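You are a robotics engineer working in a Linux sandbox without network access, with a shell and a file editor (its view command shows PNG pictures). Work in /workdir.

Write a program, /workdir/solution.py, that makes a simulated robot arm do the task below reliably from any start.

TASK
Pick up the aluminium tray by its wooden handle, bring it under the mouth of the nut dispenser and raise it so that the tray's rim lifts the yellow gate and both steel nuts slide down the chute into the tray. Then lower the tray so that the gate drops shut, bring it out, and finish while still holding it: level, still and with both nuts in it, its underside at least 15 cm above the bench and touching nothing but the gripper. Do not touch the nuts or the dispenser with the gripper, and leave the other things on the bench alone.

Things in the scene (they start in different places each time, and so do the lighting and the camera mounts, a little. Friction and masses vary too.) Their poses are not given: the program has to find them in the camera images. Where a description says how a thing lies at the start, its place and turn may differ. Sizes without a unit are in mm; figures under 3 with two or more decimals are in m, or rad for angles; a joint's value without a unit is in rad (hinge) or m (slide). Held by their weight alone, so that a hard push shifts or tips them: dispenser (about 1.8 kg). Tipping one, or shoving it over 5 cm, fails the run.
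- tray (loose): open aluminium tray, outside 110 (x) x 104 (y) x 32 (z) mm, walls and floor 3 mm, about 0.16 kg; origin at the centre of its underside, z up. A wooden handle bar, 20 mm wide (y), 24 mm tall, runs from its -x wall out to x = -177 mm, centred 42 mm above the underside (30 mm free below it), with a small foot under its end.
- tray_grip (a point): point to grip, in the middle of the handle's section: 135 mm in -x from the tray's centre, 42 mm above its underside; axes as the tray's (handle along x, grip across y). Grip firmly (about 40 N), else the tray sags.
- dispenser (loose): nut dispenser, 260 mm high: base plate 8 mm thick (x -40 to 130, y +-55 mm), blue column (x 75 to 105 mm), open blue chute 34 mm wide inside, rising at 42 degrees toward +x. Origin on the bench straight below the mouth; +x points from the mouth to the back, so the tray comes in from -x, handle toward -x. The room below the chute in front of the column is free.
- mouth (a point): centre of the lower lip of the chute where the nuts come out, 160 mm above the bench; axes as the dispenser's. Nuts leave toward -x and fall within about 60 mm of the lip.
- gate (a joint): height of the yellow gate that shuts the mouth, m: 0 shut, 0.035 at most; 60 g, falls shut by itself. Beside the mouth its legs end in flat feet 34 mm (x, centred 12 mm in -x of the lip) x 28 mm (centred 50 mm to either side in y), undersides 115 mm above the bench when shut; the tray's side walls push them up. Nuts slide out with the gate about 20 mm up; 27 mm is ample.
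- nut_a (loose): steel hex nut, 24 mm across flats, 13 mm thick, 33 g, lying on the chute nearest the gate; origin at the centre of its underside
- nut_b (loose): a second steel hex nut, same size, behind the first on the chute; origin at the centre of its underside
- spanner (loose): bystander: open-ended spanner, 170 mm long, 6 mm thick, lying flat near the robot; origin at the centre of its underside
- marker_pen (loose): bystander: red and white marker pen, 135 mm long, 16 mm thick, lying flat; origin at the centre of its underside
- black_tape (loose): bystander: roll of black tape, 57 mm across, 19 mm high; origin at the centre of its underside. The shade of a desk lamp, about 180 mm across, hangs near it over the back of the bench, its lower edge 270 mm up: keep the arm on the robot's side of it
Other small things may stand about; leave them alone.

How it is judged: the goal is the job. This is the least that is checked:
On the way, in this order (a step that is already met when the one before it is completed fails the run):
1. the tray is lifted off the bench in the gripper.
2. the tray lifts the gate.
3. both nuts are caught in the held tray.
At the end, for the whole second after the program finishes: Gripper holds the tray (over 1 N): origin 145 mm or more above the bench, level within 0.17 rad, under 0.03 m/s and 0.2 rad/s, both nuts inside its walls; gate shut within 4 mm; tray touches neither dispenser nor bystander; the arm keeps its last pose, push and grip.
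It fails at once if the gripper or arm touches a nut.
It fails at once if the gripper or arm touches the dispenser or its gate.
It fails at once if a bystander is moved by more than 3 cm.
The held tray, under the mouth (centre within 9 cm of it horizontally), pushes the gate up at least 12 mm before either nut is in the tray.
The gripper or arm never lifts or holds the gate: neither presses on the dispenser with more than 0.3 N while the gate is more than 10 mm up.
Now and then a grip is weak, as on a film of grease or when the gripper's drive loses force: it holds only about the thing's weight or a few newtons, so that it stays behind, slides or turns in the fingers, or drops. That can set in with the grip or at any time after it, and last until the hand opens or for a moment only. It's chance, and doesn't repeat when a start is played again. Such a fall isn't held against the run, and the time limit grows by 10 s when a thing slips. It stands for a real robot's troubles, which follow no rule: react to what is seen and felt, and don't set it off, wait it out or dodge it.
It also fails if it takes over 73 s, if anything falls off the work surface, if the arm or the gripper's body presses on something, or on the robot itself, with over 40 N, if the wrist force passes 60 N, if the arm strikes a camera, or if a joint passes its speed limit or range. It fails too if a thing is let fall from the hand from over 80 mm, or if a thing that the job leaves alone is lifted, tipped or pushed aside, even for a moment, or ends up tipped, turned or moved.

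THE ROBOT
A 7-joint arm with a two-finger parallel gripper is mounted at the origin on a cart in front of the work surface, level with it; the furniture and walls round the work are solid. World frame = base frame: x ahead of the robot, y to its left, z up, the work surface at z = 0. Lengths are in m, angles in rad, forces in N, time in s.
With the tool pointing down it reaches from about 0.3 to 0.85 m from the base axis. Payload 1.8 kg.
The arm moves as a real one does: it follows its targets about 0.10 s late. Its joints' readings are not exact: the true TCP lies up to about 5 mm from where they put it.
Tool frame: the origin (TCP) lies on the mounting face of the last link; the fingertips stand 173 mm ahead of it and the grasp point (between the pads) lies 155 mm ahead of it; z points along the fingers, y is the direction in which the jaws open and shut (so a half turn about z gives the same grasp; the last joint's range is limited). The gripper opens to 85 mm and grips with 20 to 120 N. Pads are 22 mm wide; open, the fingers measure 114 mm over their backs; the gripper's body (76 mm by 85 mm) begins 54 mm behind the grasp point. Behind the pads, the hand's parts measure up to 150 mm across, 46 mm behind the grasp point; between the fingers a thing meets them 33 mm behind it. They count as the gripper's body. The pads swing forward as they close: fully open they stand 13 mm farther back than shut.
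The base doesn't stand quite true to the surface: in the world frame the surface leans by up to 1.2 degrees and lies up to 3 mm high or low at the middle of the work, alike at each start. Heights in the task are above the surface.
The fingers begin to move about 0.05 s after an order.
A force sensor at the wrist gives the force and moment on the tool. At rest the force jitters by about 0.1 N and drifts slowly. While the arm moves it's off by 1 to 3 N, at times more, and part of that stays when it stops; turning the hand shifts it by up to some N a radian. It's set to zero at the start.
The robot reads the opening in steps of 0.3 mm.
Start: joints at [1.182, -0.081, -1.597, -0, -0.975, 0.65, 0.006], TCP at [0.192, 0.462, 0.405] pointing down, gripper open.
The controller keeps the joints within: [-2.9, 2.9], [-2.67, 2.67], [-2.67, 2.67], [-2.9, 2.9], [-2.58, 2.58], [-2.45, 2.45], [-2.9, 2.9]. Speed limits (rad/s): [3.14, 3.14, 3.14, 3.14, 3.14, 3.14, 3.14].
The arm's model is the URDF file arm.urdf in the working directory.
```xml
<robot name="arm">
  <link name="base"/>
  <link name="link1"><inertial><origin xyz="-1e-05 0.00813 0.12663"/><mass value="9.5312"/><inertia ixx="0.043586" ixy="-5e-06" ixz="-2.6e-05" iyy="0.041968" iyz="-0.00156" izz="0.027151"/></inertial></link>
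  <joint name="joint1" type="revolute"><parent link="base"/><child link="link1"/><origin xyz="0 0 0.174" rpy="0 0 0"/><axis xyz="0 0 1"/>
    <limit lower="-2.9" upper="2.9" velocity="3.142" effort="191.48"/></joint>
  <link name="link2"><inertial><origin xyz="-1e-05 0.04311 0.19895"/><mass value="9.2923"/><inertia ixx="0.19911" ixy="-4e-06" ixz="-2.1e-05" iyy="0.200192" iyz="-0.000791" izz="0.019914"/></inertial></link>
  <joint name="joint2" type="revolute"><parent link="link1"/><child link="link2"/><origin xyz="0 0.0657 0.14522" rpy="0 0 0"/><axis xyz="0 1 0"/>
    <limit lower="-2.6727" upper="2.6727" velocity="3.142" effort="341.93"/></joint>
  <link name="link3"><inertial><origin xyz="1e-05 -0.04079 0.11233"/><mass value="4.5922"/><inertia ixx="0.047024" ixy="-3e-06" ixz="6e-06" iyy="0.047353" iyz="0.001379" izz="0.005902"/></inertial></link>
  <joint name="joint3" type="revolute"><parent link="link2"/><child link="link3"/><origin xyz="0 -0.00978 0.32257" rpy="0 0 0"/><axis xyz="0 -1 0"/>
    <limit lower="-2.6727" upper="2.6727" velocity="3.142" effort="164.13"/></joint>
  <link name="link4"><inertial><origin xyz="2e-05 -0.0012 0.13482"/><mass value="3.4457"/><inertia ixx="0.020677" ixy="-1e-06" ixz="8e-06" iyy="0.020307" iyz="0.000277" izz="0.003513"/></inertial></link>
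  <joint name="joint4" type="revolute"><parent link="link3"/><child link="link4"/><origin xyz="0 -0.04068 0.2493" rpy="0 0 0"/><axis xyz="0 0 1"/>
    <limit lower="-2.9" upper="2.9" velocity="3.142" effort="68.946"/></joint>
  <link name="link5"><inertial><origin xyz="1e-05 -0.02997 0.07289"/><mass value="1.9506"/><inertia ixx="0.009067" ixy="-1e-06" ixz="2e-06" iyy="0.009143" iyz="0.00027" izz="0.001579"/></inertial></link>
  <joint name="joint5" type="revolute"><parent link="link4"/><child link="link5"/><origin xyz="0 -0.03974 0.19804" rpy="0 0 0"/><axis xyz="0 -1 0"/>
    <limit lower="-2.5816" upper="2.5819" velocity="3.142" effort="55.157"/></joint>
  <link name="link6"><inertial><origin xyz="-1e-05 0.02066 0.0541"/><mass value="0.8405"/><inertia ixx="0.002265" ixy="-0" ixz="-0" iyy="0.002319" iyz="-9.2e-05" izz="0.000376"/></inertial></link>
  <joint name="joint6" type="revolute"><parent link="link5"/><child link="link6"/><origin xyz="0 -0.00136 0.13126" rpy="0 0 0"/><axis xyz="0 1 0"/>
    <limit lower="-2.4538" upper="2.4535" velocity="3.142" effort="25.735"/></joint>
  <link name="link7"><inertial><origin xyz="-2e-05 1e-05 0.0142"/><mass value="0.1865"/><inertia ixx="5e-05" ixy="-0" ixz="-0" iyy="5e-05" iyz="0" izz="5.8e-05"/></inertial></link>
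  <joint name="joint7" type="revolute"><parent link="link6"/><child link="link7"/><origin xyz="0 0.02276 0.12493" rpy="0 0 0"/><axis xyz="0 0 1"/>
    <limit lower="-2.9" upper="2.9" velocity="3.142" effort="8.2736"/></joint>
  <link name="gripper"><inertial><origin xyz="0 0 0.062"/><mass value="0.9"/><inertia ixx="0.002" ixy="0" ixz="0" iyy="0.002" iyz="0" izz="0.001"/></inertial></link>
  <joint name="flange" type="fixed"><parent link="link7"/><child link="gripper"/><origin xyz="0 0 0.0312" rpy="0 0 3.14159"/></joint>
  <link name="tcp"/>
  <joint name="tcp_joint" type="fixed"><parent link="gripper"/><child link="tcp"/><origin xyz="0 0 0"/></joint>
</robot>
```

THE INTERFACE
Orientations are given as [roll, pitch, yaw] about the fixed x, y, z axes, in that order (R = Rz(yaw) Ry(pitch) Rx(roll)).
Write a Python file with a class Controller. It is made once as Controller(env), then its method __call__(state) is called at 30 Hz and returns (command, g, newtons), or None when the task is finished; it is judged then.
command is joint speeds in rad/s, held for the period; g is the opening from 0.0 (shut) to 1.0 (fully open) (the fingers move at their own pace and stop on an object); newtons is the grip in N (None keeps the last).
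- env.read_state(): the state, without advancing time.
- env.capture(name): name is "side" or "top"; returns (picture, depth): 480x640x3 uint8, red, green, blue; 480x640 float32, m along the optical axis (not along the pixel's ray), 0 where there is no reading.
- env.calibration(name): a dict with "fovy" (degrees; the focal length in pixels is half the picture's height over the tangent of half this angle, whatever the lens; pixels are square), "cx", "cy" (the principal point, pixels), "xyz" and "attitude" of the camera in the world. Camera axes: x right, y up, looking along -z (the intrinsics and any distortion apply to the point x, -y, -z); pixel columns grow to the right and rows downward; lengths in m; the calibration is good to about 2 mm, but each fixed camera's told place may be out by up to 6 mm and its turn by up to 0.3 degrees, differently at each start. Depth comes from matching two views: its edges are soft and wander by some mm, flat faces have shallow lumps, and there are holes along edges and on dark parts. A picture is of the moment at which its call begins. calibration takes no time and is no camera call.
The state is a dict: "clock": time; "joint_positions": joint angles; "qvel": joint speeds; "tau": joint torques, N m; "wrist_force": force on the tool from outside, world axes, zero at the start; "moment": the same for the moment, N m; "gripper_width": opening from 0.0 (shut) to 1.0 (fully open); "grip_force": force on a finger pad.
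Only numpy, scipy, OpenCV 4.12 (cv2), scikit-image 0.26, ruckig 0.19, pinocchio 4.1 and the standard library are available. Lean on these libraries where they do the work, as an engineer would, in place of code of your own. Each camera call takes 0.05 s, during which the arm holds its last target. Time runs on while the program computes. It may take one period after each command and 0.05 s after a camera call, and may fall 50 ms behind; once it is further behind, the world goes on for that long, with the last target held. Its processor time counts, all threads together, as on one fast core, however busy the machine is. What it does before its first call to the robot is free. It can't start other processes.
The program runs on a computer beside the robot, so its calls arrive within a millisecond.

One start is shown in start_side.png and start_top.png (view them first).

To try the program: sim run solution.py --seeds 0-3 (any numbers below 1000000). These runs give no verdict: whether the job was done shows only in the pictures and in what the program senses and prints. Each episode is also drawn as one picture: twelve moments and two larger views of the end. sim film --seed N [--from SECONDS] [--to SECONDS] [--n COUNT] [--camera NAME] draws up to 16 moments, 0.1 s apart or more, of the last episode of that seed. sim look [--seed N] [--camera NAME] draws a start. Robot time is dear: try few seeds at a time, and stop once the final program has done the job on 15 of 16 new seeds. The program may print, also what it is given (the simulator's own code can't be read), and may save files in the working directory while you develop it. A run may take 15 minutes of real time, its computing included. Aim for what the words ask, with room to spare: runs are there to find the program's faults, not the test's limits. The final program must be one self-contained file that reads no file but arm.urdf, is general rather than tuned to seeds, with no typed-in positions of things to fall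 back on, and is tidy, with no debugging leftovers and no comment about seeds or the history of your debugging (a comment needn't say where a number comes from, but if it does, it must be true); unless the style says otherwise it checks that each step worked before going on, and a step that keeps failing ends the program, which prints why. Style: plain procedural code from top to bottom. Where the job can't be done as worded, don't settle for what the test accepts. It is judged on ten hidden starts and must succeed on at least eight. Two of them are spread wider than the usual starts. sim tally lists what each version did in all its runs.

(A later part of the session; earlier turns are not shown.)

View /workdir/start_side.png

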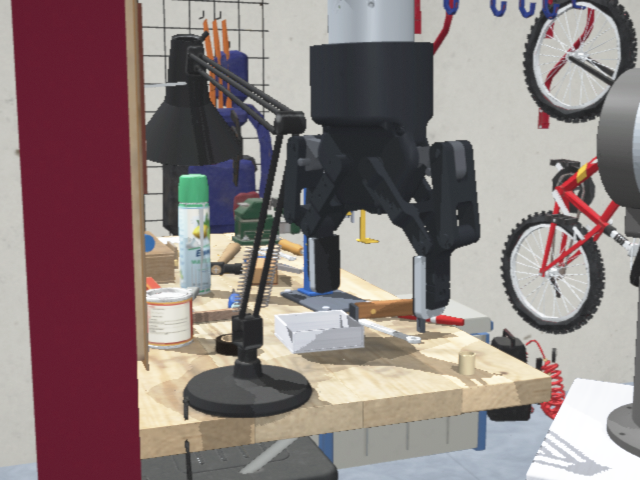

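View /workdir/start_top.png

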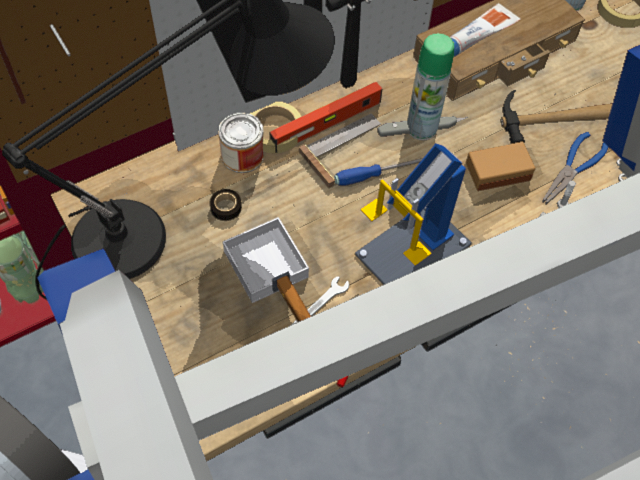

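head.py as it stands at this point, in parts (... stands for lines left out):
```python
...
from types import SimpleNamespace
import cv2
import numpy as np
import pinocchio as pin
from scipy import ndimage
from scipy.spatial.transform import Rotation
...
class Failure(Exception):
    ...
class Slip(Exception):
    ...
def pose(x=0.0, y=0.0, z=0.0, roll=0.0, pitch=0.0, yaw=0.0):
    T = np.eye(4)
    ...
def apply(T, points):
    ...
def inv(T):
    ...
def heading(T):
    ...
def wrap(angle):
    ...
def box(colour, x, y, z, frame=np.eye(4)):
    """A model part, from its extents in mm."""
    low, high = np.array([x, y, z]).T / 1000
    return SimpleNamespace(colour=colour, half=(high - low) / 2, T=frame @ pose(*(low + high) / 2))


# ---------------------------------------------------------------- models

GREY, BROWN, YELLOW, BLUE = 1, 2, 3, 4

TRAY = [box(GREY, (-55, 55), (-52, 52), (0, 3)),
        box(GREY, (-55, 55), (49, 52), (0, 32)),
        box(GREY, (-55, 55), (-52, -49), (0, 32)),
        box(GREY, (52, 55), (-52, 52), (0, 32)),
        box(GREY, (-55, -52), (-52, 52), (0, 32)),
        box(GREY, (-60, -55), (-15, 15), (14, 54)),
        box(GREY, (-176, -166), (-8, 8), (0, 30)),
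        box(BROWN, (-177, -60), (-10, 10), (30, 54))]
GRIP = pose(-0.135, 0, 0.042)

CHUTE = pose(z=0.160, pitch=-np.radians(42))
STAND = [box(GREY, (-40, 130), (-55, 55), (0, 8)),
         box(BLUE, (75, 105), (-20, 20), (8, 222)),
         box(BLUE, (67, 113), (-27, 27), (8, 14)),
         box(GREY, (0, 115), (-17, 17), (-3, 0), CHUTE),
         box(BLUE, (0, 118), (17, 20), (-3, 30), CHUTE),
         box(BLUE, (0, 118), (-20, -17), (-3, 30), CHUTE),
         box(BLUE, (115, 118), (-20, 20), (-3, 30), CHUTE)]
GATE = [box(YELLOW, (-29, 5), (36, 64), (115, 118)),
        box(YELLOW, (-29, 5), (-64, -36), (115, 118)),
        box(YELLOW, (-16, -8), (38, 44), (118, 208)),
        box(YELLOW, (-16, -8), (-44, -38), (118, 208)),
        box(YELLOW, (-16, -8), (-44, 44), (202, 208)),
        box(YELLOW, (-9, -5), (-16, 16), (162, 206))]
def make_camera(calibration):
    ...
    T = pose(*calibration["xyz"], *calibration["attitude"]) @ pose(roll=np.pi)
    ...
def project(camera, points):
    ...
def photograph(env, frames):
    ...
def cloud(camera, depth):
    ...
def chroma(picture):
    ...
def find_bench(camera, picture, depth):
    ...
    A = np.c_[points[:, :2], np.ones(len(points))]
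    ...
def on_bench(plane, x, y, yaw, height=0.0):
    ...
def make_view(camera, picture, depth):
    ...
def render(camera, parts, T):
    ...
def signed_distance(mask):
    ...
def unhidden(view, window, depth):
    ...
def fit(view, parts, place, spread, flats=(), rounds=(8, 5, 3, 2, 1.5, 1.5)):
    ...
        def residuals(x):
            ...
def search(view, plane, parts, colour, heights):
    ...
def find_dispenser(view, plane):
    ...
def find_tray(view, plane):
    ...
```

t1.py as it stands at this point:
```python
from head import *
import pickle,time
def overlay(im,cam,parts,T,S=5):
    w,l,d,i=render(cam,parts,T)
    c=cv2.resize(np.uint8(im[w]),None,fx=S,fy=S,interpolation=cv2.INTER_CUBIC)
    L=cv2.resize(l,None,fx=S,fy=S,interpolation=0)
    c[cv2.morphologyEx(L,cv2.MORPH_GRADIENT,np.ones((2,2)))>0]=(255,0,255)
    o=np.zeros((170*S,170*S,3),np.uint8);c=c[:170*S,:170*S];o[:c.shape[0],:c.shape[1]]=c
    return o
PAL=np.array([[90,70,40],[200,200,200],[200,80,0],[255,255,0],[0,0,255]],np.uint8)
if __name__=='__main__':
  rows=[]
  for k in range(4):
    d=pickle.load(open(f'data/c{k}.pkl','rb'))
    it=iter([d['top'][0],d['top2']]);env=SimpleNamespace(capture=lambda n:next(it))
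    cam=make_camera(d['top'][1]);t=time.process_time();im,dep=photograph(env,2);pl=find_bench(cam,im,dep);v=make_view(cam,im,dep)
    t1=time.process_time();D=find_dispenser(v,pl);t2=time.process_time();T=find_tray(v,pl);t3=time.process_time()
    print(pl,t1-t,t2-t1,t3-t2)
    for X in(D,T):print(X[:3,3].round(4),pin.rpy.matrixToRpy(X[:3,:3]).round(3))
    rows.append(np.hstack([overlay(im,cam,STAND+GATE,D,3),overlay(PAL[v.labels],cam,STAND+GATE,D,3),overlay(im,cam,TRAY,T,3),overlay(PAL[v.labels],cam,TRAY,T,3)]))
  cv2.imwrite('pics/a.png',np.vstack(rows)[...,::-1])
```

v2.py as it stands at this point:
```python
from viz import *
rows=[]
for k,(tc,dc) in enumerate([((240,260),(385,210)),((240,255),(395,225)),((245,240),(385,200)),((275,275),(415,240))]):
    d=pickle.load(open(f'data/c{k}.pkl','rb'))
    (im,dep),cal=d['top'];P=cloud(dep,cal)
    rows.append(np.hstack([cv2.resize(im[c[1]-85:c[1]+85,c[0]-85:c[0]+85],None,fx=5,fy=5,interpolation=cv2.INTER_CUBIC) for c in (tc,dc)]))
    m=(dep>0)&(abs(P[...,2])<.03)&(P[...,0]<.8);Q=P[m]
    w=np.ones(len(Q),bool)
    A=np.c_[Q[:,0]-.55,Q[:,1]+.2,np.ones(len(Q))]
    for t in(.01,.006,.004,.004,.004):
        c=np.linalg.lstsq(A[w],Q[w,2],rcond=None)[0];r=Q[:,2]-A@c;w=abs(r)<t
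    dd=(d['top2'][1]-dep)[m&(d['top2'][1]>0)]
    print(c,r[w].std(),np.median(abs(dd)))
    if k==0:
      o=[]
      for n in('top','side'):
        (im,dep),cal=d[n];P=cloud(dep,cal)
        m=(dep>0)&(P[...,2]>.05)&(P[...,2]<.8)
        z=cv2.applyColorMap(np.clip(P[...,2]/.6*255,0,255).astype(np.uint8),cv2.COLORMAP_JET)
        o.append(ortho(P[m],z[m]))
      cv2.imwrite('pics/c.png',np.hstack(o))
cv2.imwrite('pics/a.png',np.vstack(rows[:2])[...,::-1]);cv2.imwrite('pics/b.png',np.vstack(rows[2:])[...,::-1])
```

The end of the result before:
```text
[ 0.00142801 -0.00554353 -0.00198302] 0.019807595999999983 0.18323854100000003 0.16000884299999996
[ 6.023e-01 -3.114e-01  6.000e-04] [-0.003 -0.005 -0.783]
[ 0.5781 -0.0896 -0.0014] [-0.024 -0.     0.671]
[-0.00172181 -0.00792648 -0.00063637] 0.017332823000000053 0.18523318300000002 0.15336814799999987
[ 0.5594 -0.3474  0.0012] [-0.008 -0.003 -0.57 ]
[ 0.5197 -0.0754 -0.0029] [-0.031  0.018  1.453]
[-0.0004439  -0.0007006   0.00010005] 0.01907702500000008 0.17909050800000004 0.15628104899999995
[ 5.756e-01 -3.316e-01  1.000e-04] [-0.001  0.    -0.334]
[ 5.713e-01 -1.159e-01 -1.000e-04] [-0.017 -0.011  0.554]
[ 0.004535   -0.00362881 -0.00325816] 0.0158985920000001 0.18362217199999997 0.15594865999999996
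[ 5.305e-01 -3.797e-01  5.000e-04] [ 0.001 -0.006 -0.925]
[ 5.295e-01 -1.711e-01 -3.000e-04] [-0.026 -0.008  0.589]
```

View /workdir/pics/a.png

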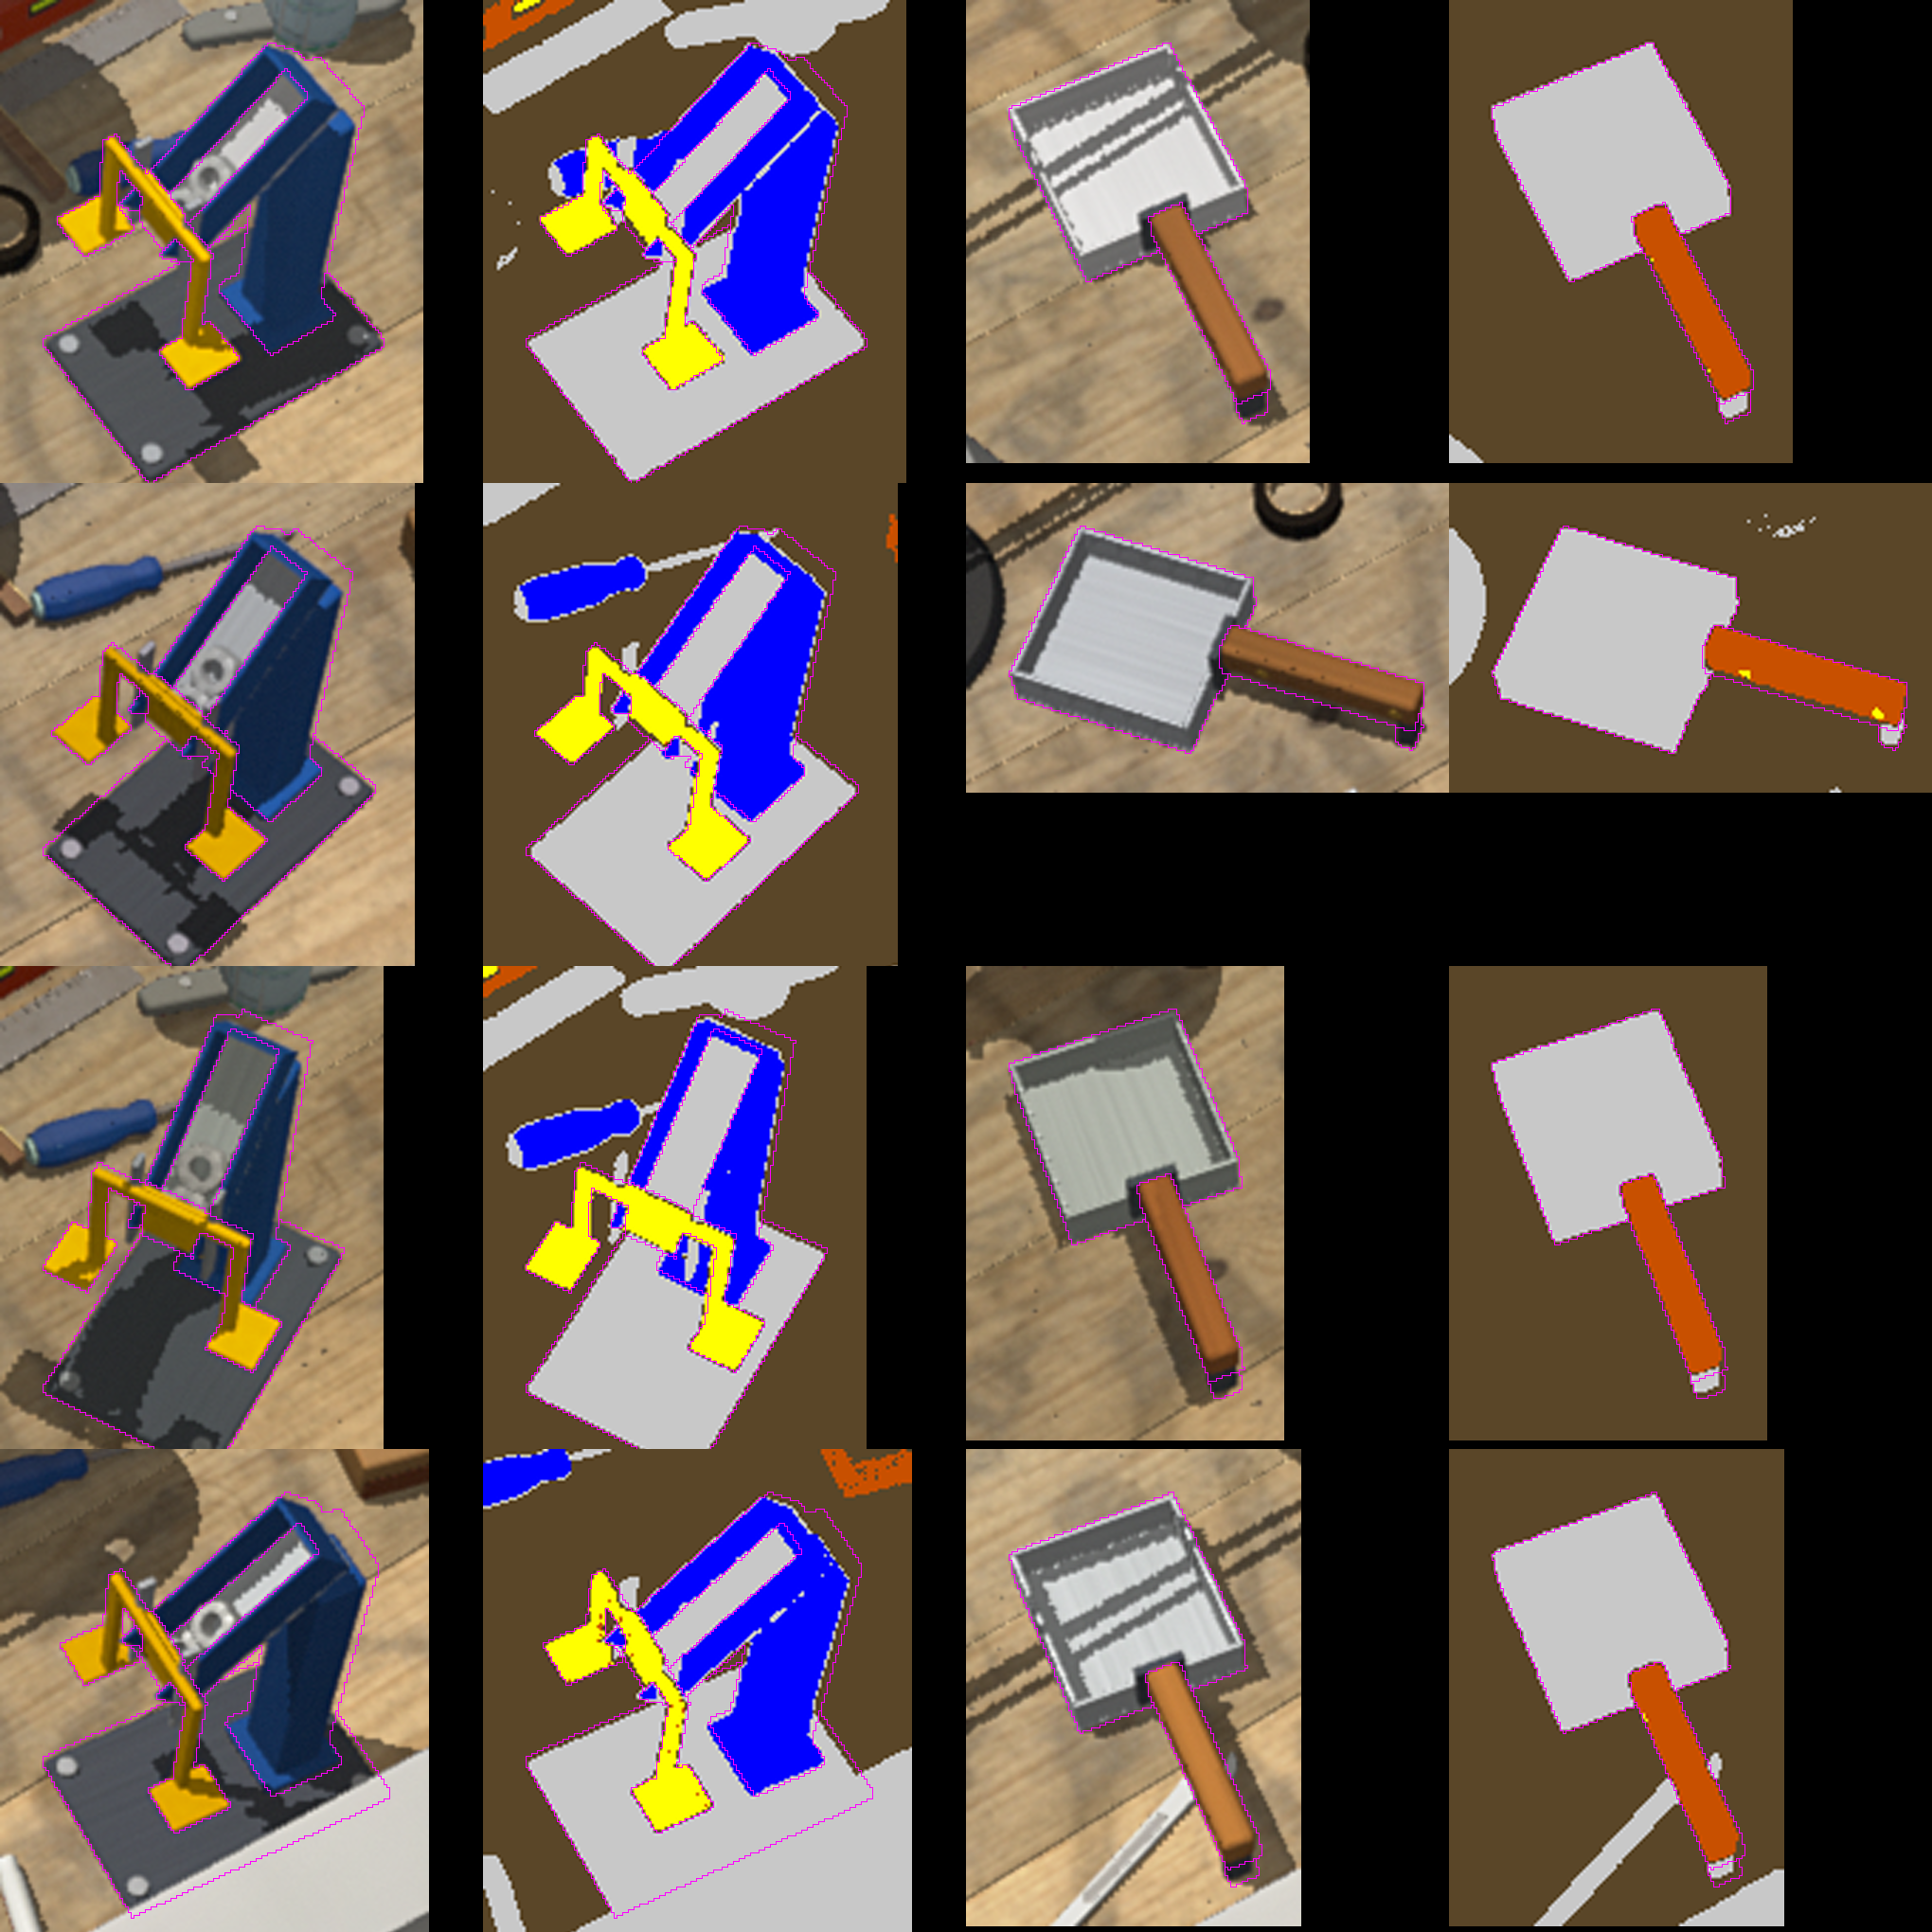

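```bash
cd /workdir; python - <<'E'
s=open('head.py').read()
s=s.replace("box(BROWN, (-177, -60), (-10, 10), (30, 54))","box(BROWN, (-176, -60), (-9, 9), (31.5, 53))")
s=s.replace("(75, 105), (-20, 20), (8, 222)","(75, 105), (-16, 16), (8, 214)").replace("(0, 115), (-17","(0, 112), (-17").replace("(0, 118)","(0, 115)").replace("(115, 118), (-20","(112, 115), (-20").replace("(-176, -166), (-8, 8), (0, 30)","(-174, -164), (-7, 7), (0, 30)")
s=s.replace("depth[:])","depth)")
open('head.py','w').write(s)
E
cat > tail0.py <<'E'


# ---------------------------------------------------------------- motion

DT = 1 / 30
LAG = 3                 # periods by which the arm follows its targets
POSTURE = np.array([0, 0, -1.6, 0, 0, 0.2, 0])
POSTURE_WEIGHT = np.array([0, 0, 0.15, 1, 0, 1, 0])
TRAVEL_RADIUS, TRAVEL_HEIGHT = 0.33, 0.41
CARRY_HEIGHT = 0.05
GRIP_FORCE = 70


def tool_to_hand(half_turn):
    return pose(z=0.155, roll=np.pi, yaw=np.pi * half_turn)


def hand_pose(robot, q=None):
    pin.framesForwardKinematics(robot.model, robot.data, robot.q if q is None else q)
    return robot.data.oMf[robot.tcp].homogeneous @ tool_to_hand(robot.half_turn)


def solve_ik(robot, hand, q):
    goal = hand @ inv(tool_to_hand(robot.half_turn))
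    for iteration in range(4):
        J = pin.computeFrameJacobian(robot.model, robot.data, q, robot.tcp, pin.LOCAL_WORLD_ALIGNED)
        pin.framesForwardKinematics(robot.model, robot.data, q)
        now = robot.data.oMf[robot.tcp]
        error = np.r_[goal[:3, 3] - now.translation, pin.log3(goal[:3, :3] @ now.rotation.T)]
        inverse = J.T @ np.linalg.inv(J @ J.T + 1e-5 * np.eye(6))
        if iteration == 0:
            drift = (np.eye(7) - inverse @ J) @ (POSTURE_WEIGHT * (POSTURE - q))
            q = q + drift * min(0.04, 6 * np.linalg.norm(error))
        q = q + inverse @ error
    return q


def tick(robot, q):
    """Command one period towards the joint angles q."""
    if np.any(abs(q) > robot.model.upperPositionLimit - 0.04):
        raise Failure("the arm cannot reach the next pose")
    speeds = (q - robot.q) / DT + 1.5 * (robot.past[-LAG - 1] - robot.state["joint_positions"])
    robot.q = q
    robot.past = robot.past[-LAG:] + [q]
    yield np.clip(speeds, -2.5, 2.5), robot.opening, robot.newtons


def wait(robot, seconds):
    for _ in range(round(seconds / DT)):
        yield from tick(robot, robot.q)


def follow(robot, path, seconds):
    steps = max(round(seconds / DT), 8)
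    for s in np.arange(1, steps + 1) / steps:
        yield from tick(robot, solve_ik(robot, path(s ** 3 * (10 - 15 * s + 6 * s * s)), robot.q))


def between(a, b, s):
    T = np.eye(4)
    T[:3, :3] = a[:3, :3] @ pin.exp3(s * pin.log3(a[:3, :3].T @ b[:3, :3]))
    T[:3, 3] = a[:3, 3] + s * (b[:3, 3] - a[:3, 3])
    return T


def move(robot, goal, speed):
    start = hand_pose(robot)
    change = inv(start) @ goal
    length = np.hypot(np.linalg.norm(change[:3, 3]), 0.17 * np.linalg.norm(pin.log3(change[:3, :3])))
    yield from follow(robot, lambda s: between(start, goal, s), 0.35 + length / speed)


def swing(robot, bearing, yaw):
    start = hand_pose(robot)
    b0, y0 = np.arctan2(start[1, 3], start[0, 3]), heading(start)
    yield from move(robot, pose(yaw=b0) @ pose(TRAVEL_RADIUS, 0, TRAVEL_HEIGHT, yaw=y0 - b0), 0.25)
    t0 = wrap(y0 - b0 + robot.q[6]) - robot.q[6]
    turn = wrap(yaw - bearing - t0 - robot.q[6]) + robot.q[6]
    yield from follow(robot, lambda s: pose(yaw=b0 + s * (bearing - b0)) @ pose(TRAVEL_RADIUS, 0, TRAVEL_HEIGHT, yaw=t0 + s * turn),
                      0.4 + max(abs(bearing - b0), abs(turn)) / 0.9)


def snap(robot, tag):
    yield from wait(robot, 0.5)
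    p, d = photograph(robot.env, 4)
    robot.snaps.append((tag, p.astype(np.uint8), d, robot.env.capture('side'), hand_pose(robot, robot.state['joint_positions']), robot.state['clock']))
    yield from wait(robot, 0.1)
    return make_view(robot.camera, p, d)


def job(robot):
    env = robot.env
    robot.camera = camera = make_camera(env.calibration("top"))
    p, d = photograph(env, 4)
    plane = find_bench(camera, p, d)
    view = make_view(camera, p, d)
    D, T = find_dispenser(view, plane), find_tray(view, plane)
    robot.info = dict(D=D, T=T, plane=plane, camera=camera, side=env.calibration('side'))
    robot.snaps.append(('start', p.astype(np.uint8), d, None, None, 0))
    yield from wait(robot, 0.1)
    g = (T @ GRIP)[:3, 3]
    grip = on_bench(plane, g[0], g[1], heading(T), 0.044)
    robot.half_turn = 0
    robot.half_turn = int(abs(wrap(heading(hand_pose(robot)) - robot.q[0] + robot.q[6])) > 1.5)
    robot.opening = 0.7
    yield from swing(robot, np.arctan2(g[1], g[0]), heading(grip))
    yield from move(robot, grip @ pose(z=0.22), 0.25)
    yield from move(robot, grip, 0.18)
    yield from snap(robot, 'pre')
    robot.opening, robot.newtons = 0, GRIP_FORCE
    yield from wait(robot, 0.8)
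    yield from move(robot, grip @ pose(z=CARRY_HEIGHT), 0.1)
    yield from snap(robot, 'lift')
    G = GRIP @ pose(z=0.002)
    yield from move(robot, D @ pose(-0.115, 0, CARRY_HEIGHT) @ G, 0.15)
    view = yield from snap(robot, 'stage')
    H = hand_pose(robot)
    r = fit(view, TRAY, lambda p: H @ pose(*p[:3], pitch=p[3]) @ inv(G), (.01, .01, .005, .05), flats=(0,))
    print('held', r.x.round(4), r.sight, r.match, robot.q.round(2))
    G = inv(r.T) @ H
    yield from move(robot, D @ pose(-0.03, 0, 0.072) @ G, 0.1)
    yield from snap(robot, 'under')
    yield from move(robot, D @ pose(-0.03, 0, 0.111) @ G, 0.04)
    yield from wait(robot, 0.7)
    yield from snap(robot, 'up')
    yield from move(robot, D @ pose(-0.03, 0, 0.072) @ G, 0.06)
    yield from snap(robot, 'down')
    yield from move(robot, D @ pose(-0.115, 0, CARRY_HEIGHT) @ G, 0.1)
    yield from snap(robot, 'out')
    yield from move(robot, D @ pose(-0.12, 0, 0.17) @ G, 0.1)
    yield from snap(robot, 'end')


class Controller:
    def __init__(self, env):
        model = pin.buildModelFromUrdf("arm.urdf")
        q = env.read_state()["joint_positions"]
        self.robot = SimpleNamespace(env=env, model=model, data=model.createData(), tcp=model.getFrameId("tcp"), q=q, past=[q] * 4,
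                                     opening=1.0, newtons=GRIP_FORCE, half_turn=0, snaps=[])
        self.steps = job(self.robot)
        self.log = []

    def __call__(self, state):
        r = self.robot
        r.state = state
        self.log.append(dict(state, H=hand_pose(r, state['joint_positions']), Href=hand_pose(r)))
        c = next(self.steps, None)
        if c is None:
            import pickle
            n = 'data/r%d.pkl' % (abs(r.info['D'][0, 3]) * 1e4)
            print(n)
            pickle.dump((self.log, r.snaps, r.info), open(n, 'wb'))
        return c
E
cat head.py tail0.py > dev0.py; sim run dev0.py --seeds 14; sim run dev0.py --seeds 11
```

```text
seed 14: ran (25.69 s, 0.33 s of it while the program computed)
  peaks (forces smoothed over 0.04 s; joint_speed as a share of its limit): {'wrist_N': 7.67, 'joint_speed': 0.43}
  printed:
    held [-0.0082  0.0091 -0.0003  0.012 ] 0.030816640986132512 0.805414551607445 [-0.71 -0.12 -1.92 -0.01 -1.25  0.09 -0.48]
    data/r5503.pkl
seed 14 drawn, picture: /workdir/pics/film_5_14.png
1 run
seed 11: ran (26.89 s, 0.33 s of it while the program computed)
  peaks (forces smoothed over 0.04 s; joint_speed as a share of its limit): {'wrist_N': 7.88, 'joint_speed': 0.45}
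  printed:
    held [-0.0029 -0.0074 -0.0033 -0.0148] 0.23350477590007349 0.8264595271041091 [-0.58 -0.13 -1.93 -0.01 -1.24  0.1   0.16]
    data/r5191.pkl
seed 11 drawn, picture: /workdir/pics/film_6_11.png
1 run
```

```bash
cd /workdir; cat > pl.py <<'E'
import pickle,sys,numpy as np,cv2
def plot(series,t,marks=(),W=1800,H=170):
    out=[]
    for name,Y in series:
        Y=np.array(Y).reshape(len(t),-1);im=np.full((H,W,3),255,np.uint8);lo,hi=Y.min(),Y.max()+1e-9
        X=lambda x:(np.array(x)-t[0])/(t[-1]-t[0])*(W-70)+65
        for s in range(int(t[0])+1,int(t[-1])+1): cv2.line(im,(int(X(s)),0),(int(X(s)),H),(230,230,230));cv2.putText(im,str(s),(int(X(s)),H-2),0,.35,(0,0,0))
        for v in np.linspace(lo,hi,5):
            y=int(H-12-(v-lo)/(hi-lo)*(H-24));cv2.line(im,(60,y),(W,y),(230,230,230));cv2.putText(im,f'{v:.3f}',(0,y+4),0,.4,(0,0,0))
        for y,c in zip(Y.T,[(0,0,255),(0,150,0),(255,0,0)]):
            cv2.polylines(im,[np.c_[X(t),H-12-(y-lo)/(hi-lo)*(H-24)].astype(np.int32)],False,c)
        cv2.putText(im,name,(70,14),0,.5,(0,0,0))
        for n,m in marks: cv2.putText(im,'|'+n,(int(X(m)),14),0,.4,(120,0,120))
        out.append(im)
    return np.vstack(out)
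def logplot(log,marks,t0=0):
    log=[l for l in log if l['clock']>t0]
    t=np.array([l['clock'] for l in log])
    return plot([('F hand',[l['H'][:3,:3].T@l['wrist_force'] for l in log]),('M hand',[l['H'][:3,:3].T@l['moment'] for l in log]),('z',[l['H'][2,3] for l in log]),('grip',[l['grip_force'] for l in log]),('w',[min(l['gripper_width'],.26) for l in log]),('err mm',[np.clip(1e3*(l['H']-l['Href'])[:3,3],-3,3) for l in log])],t,marks)
if __name__=='__main__':
  P=[];R=[]
  for n in sys.argv[1:]:
    log,snaps,info=pickle.load(open(n,'rb'))
    P.append(logplot(log,[(s[0],s[5]) for s in snaps],7))
    S=[s for s in snaps if s[0] in('pre','stage','up','end')]
    R.append(np.hstack([s[1][60:420,100:560] for s in S]));R.append(np.hstack([s[3][0][60:420,100:560] for s in S]))
  cv2.imwrite('pics/a.png',np.vstack(P));cv2.imwrite('pics/b.png',np.vstack(R)[...,::-1])
E
python pl.py data/r5503.pkl data/r5191.pkl
```

View /workdir/pics/a.png

View /workdir/pics/b.png

View /workdir/pics/film_5_14.png

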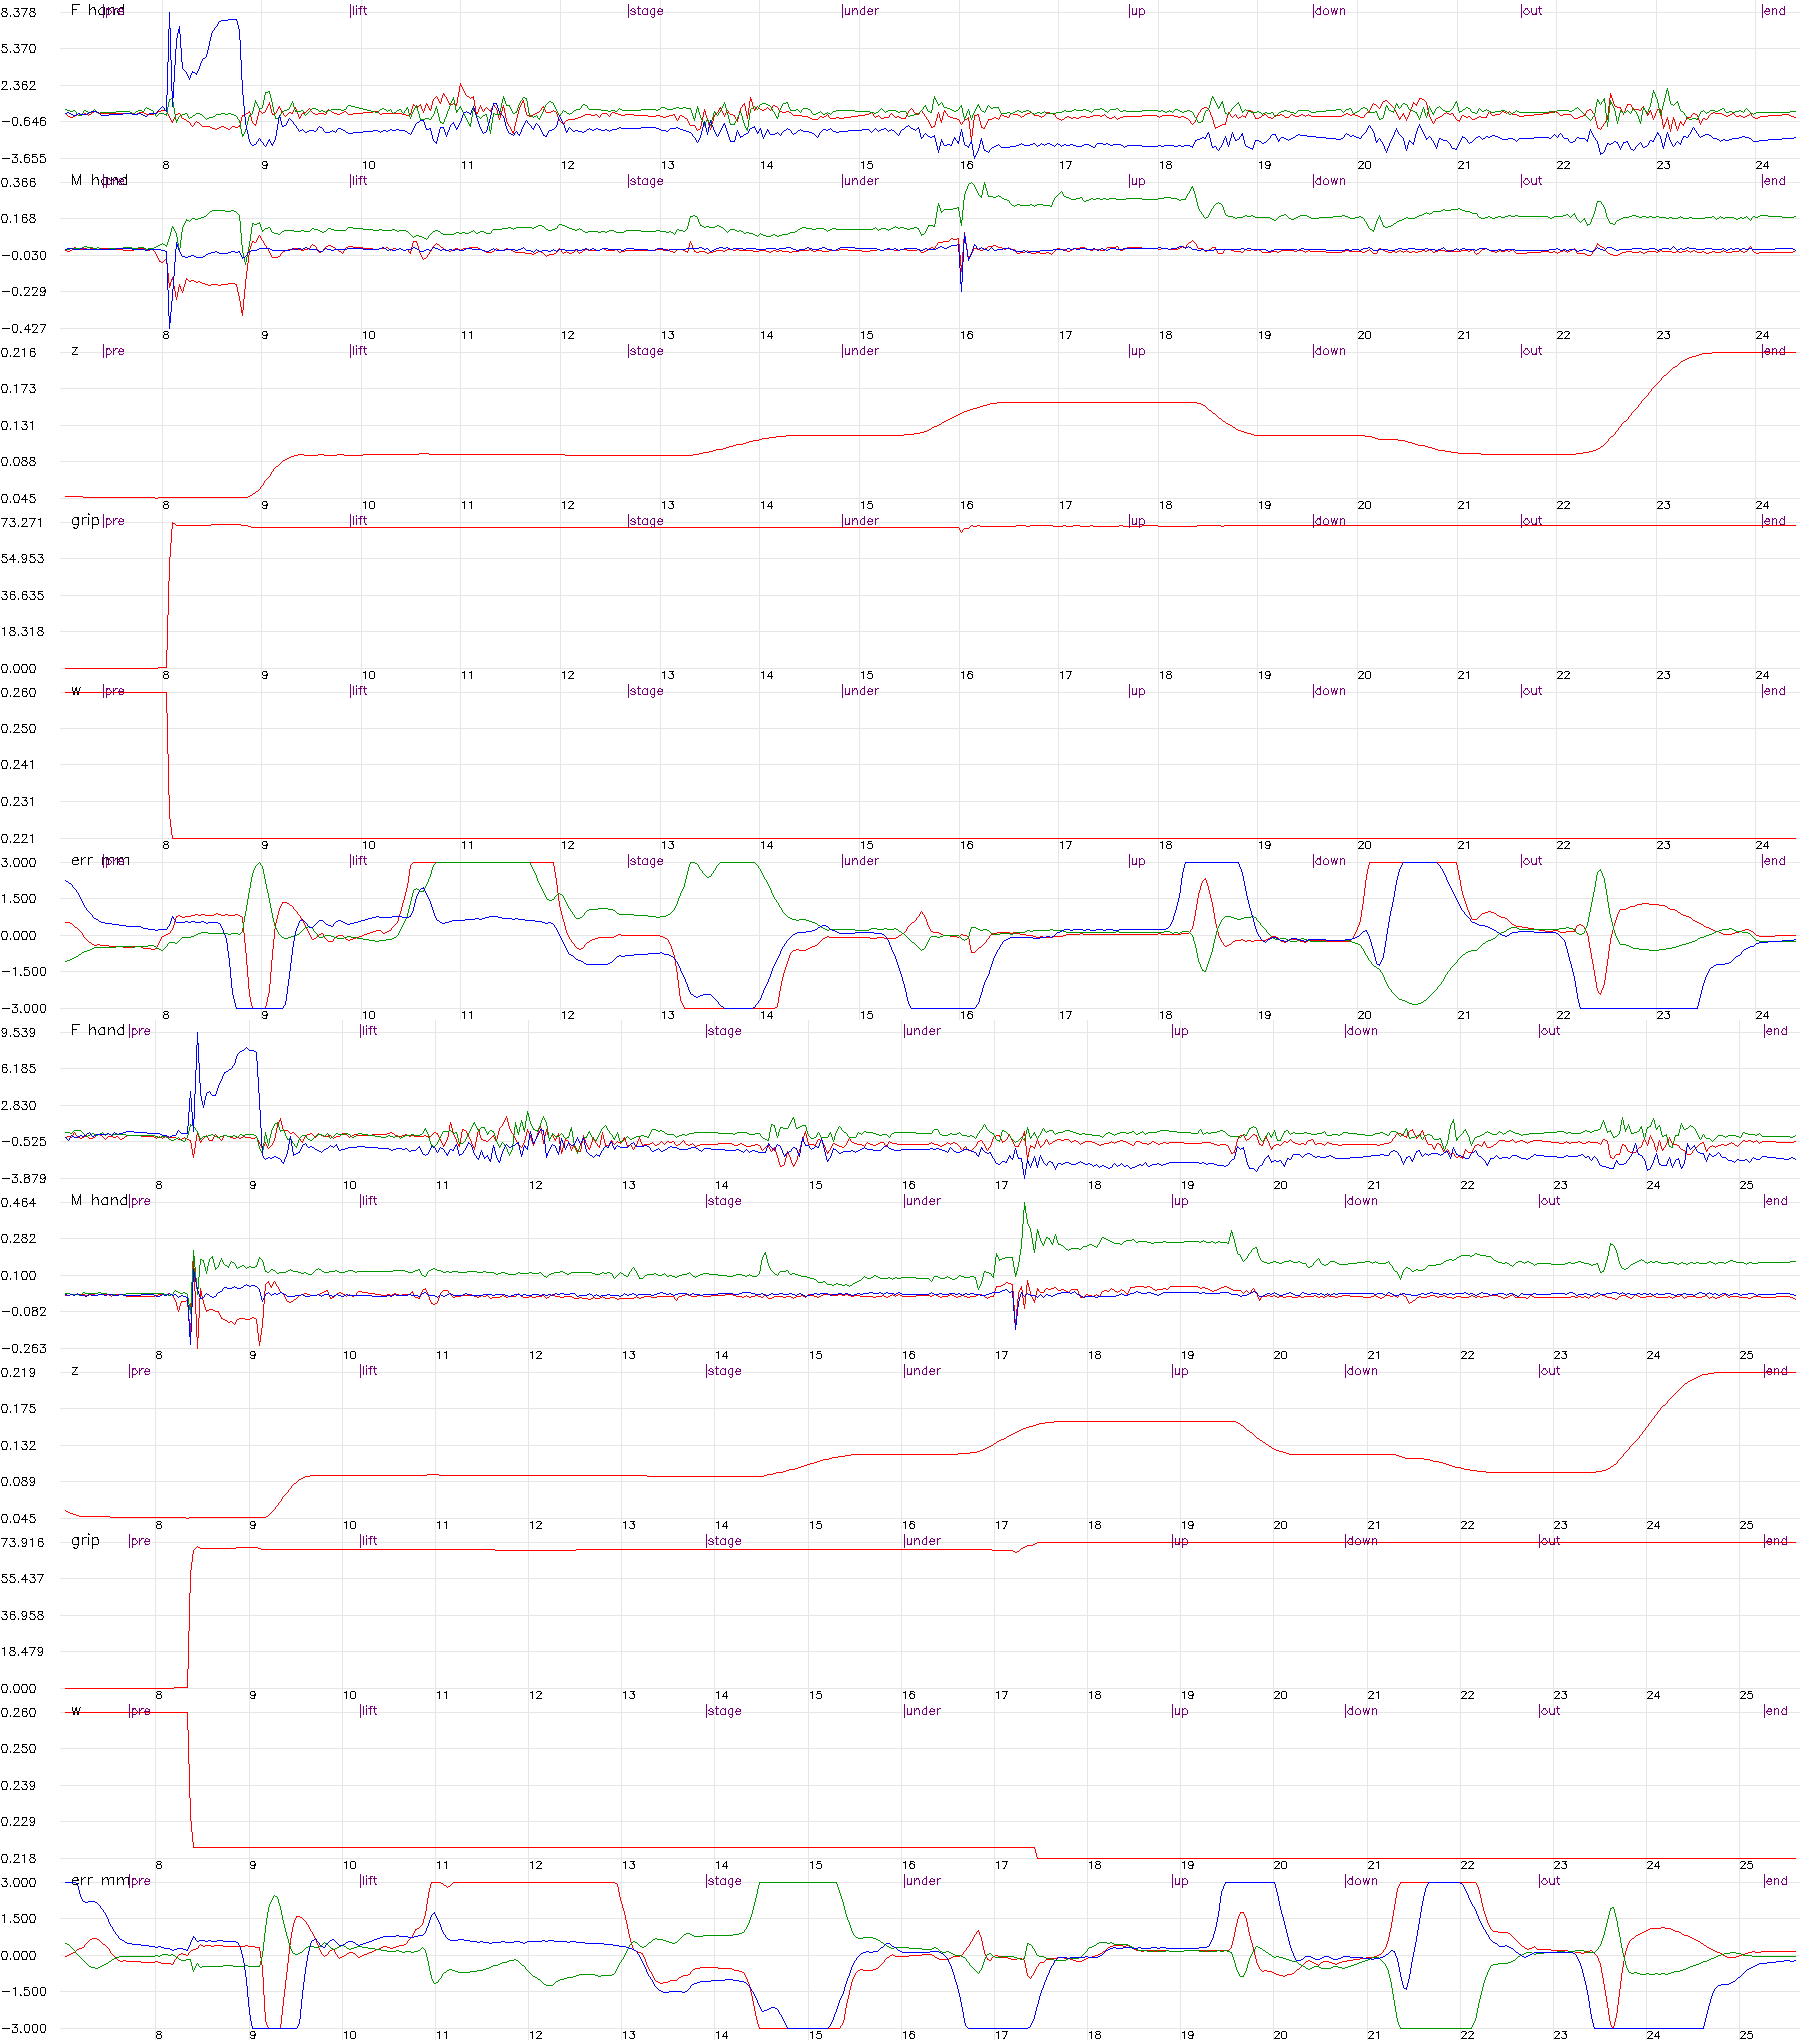

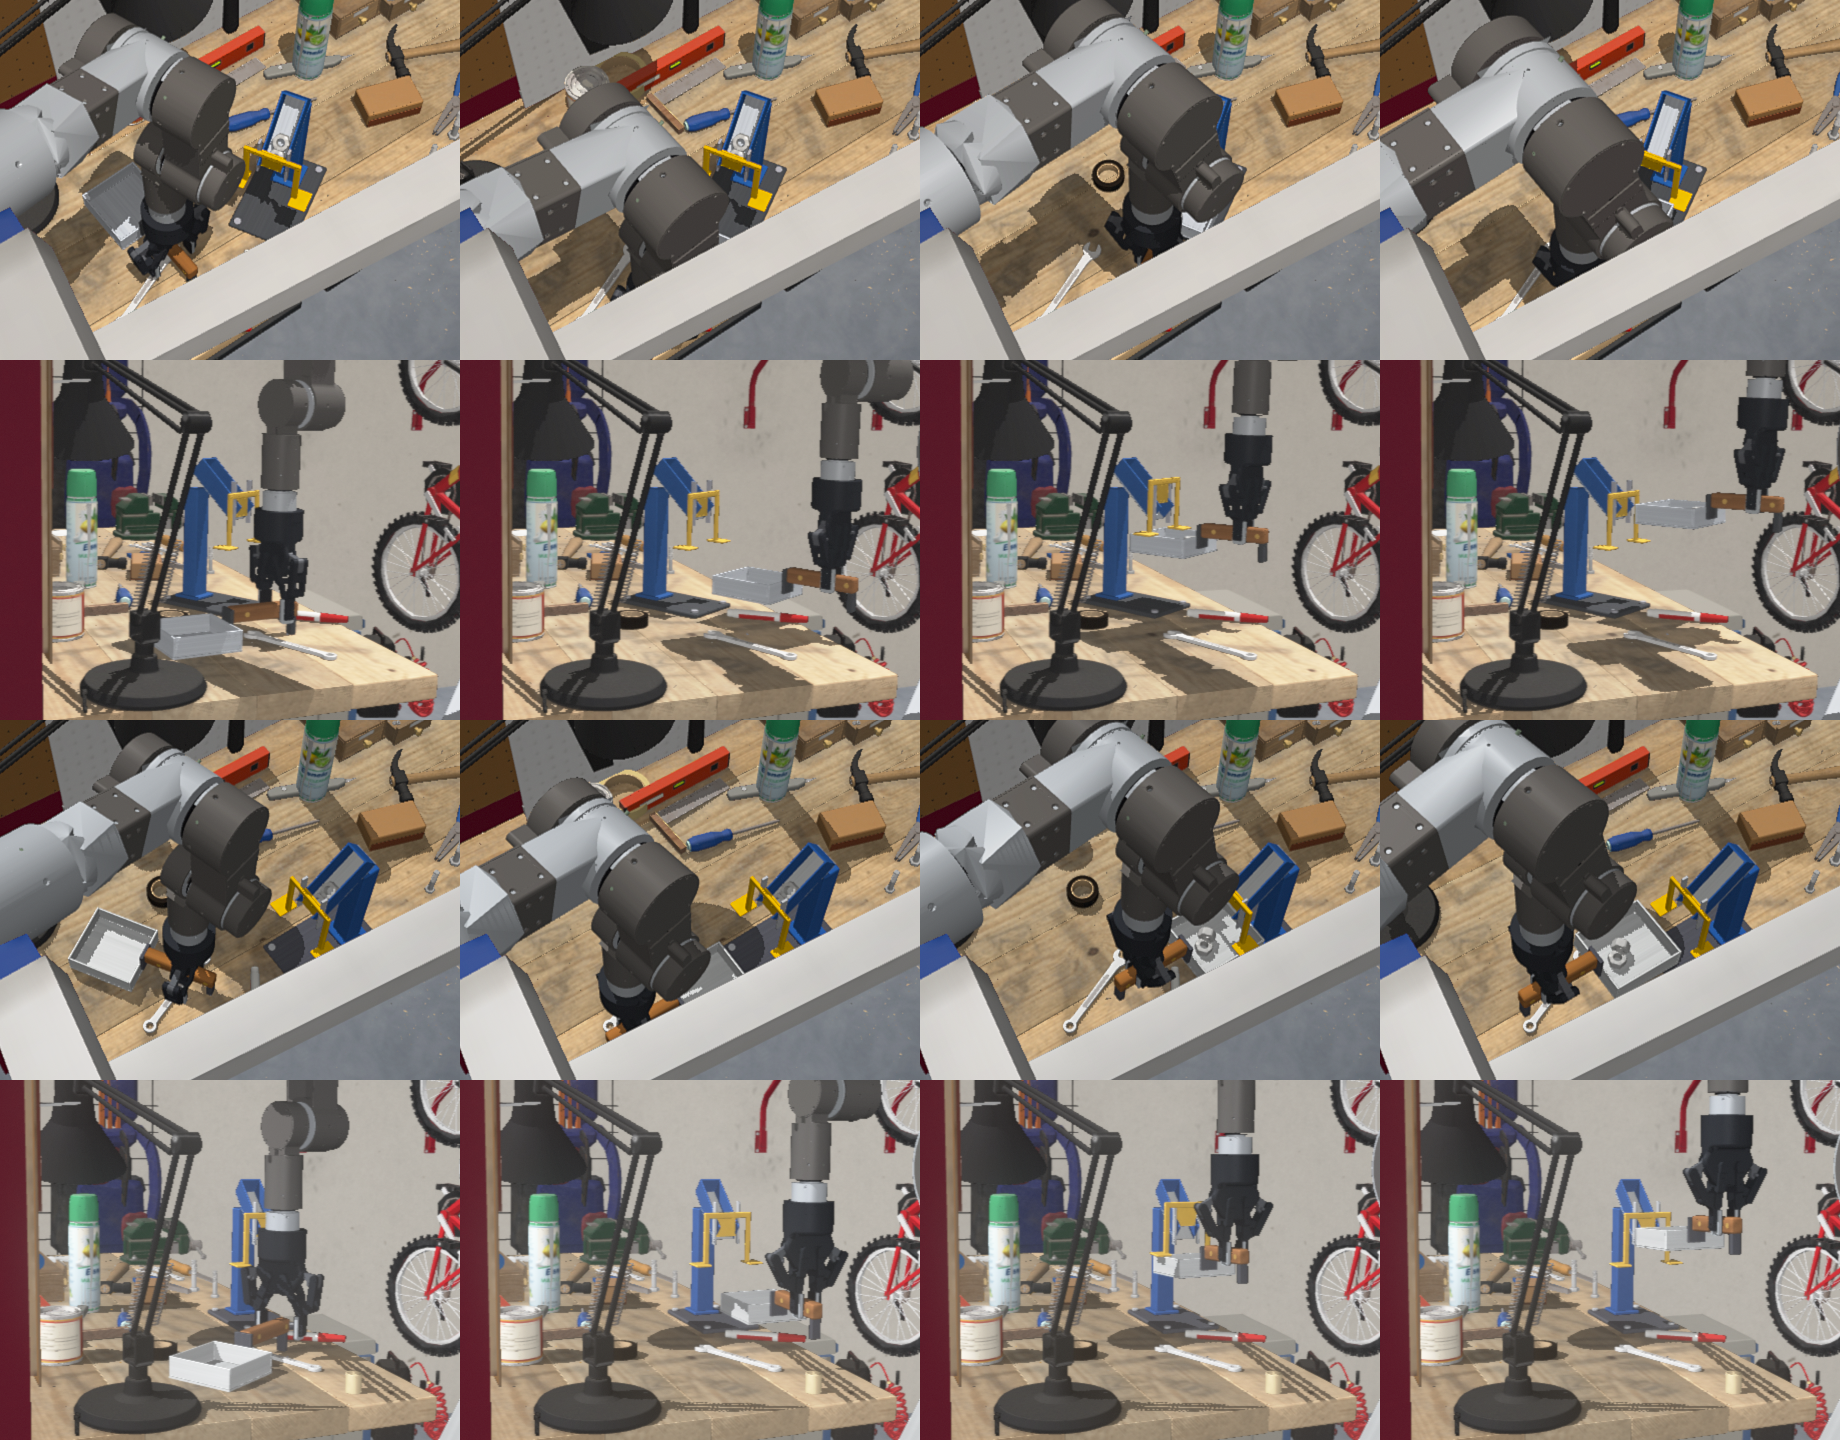

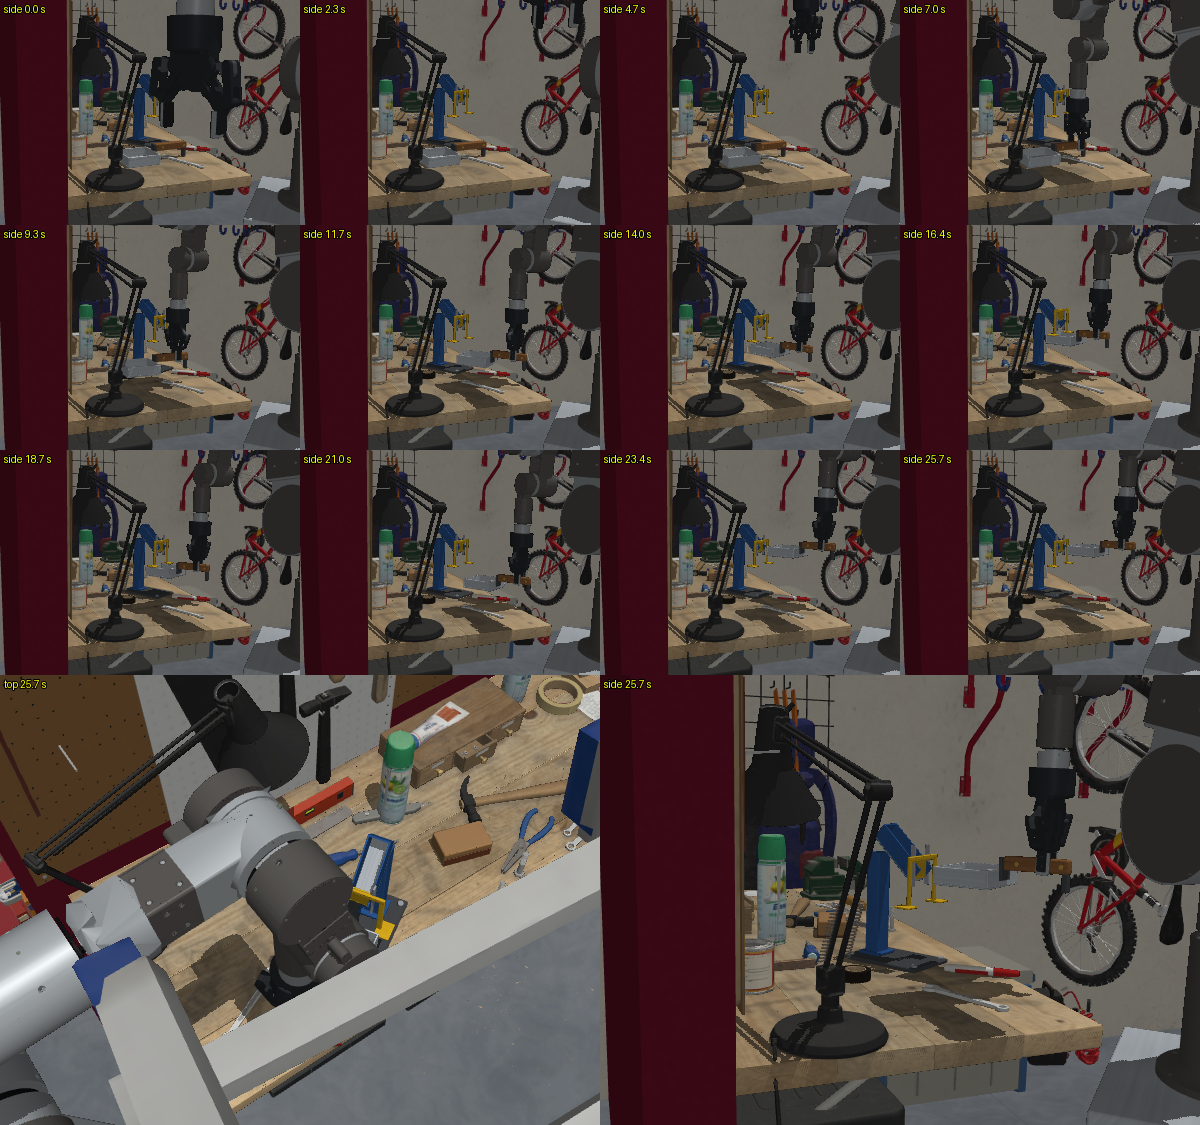

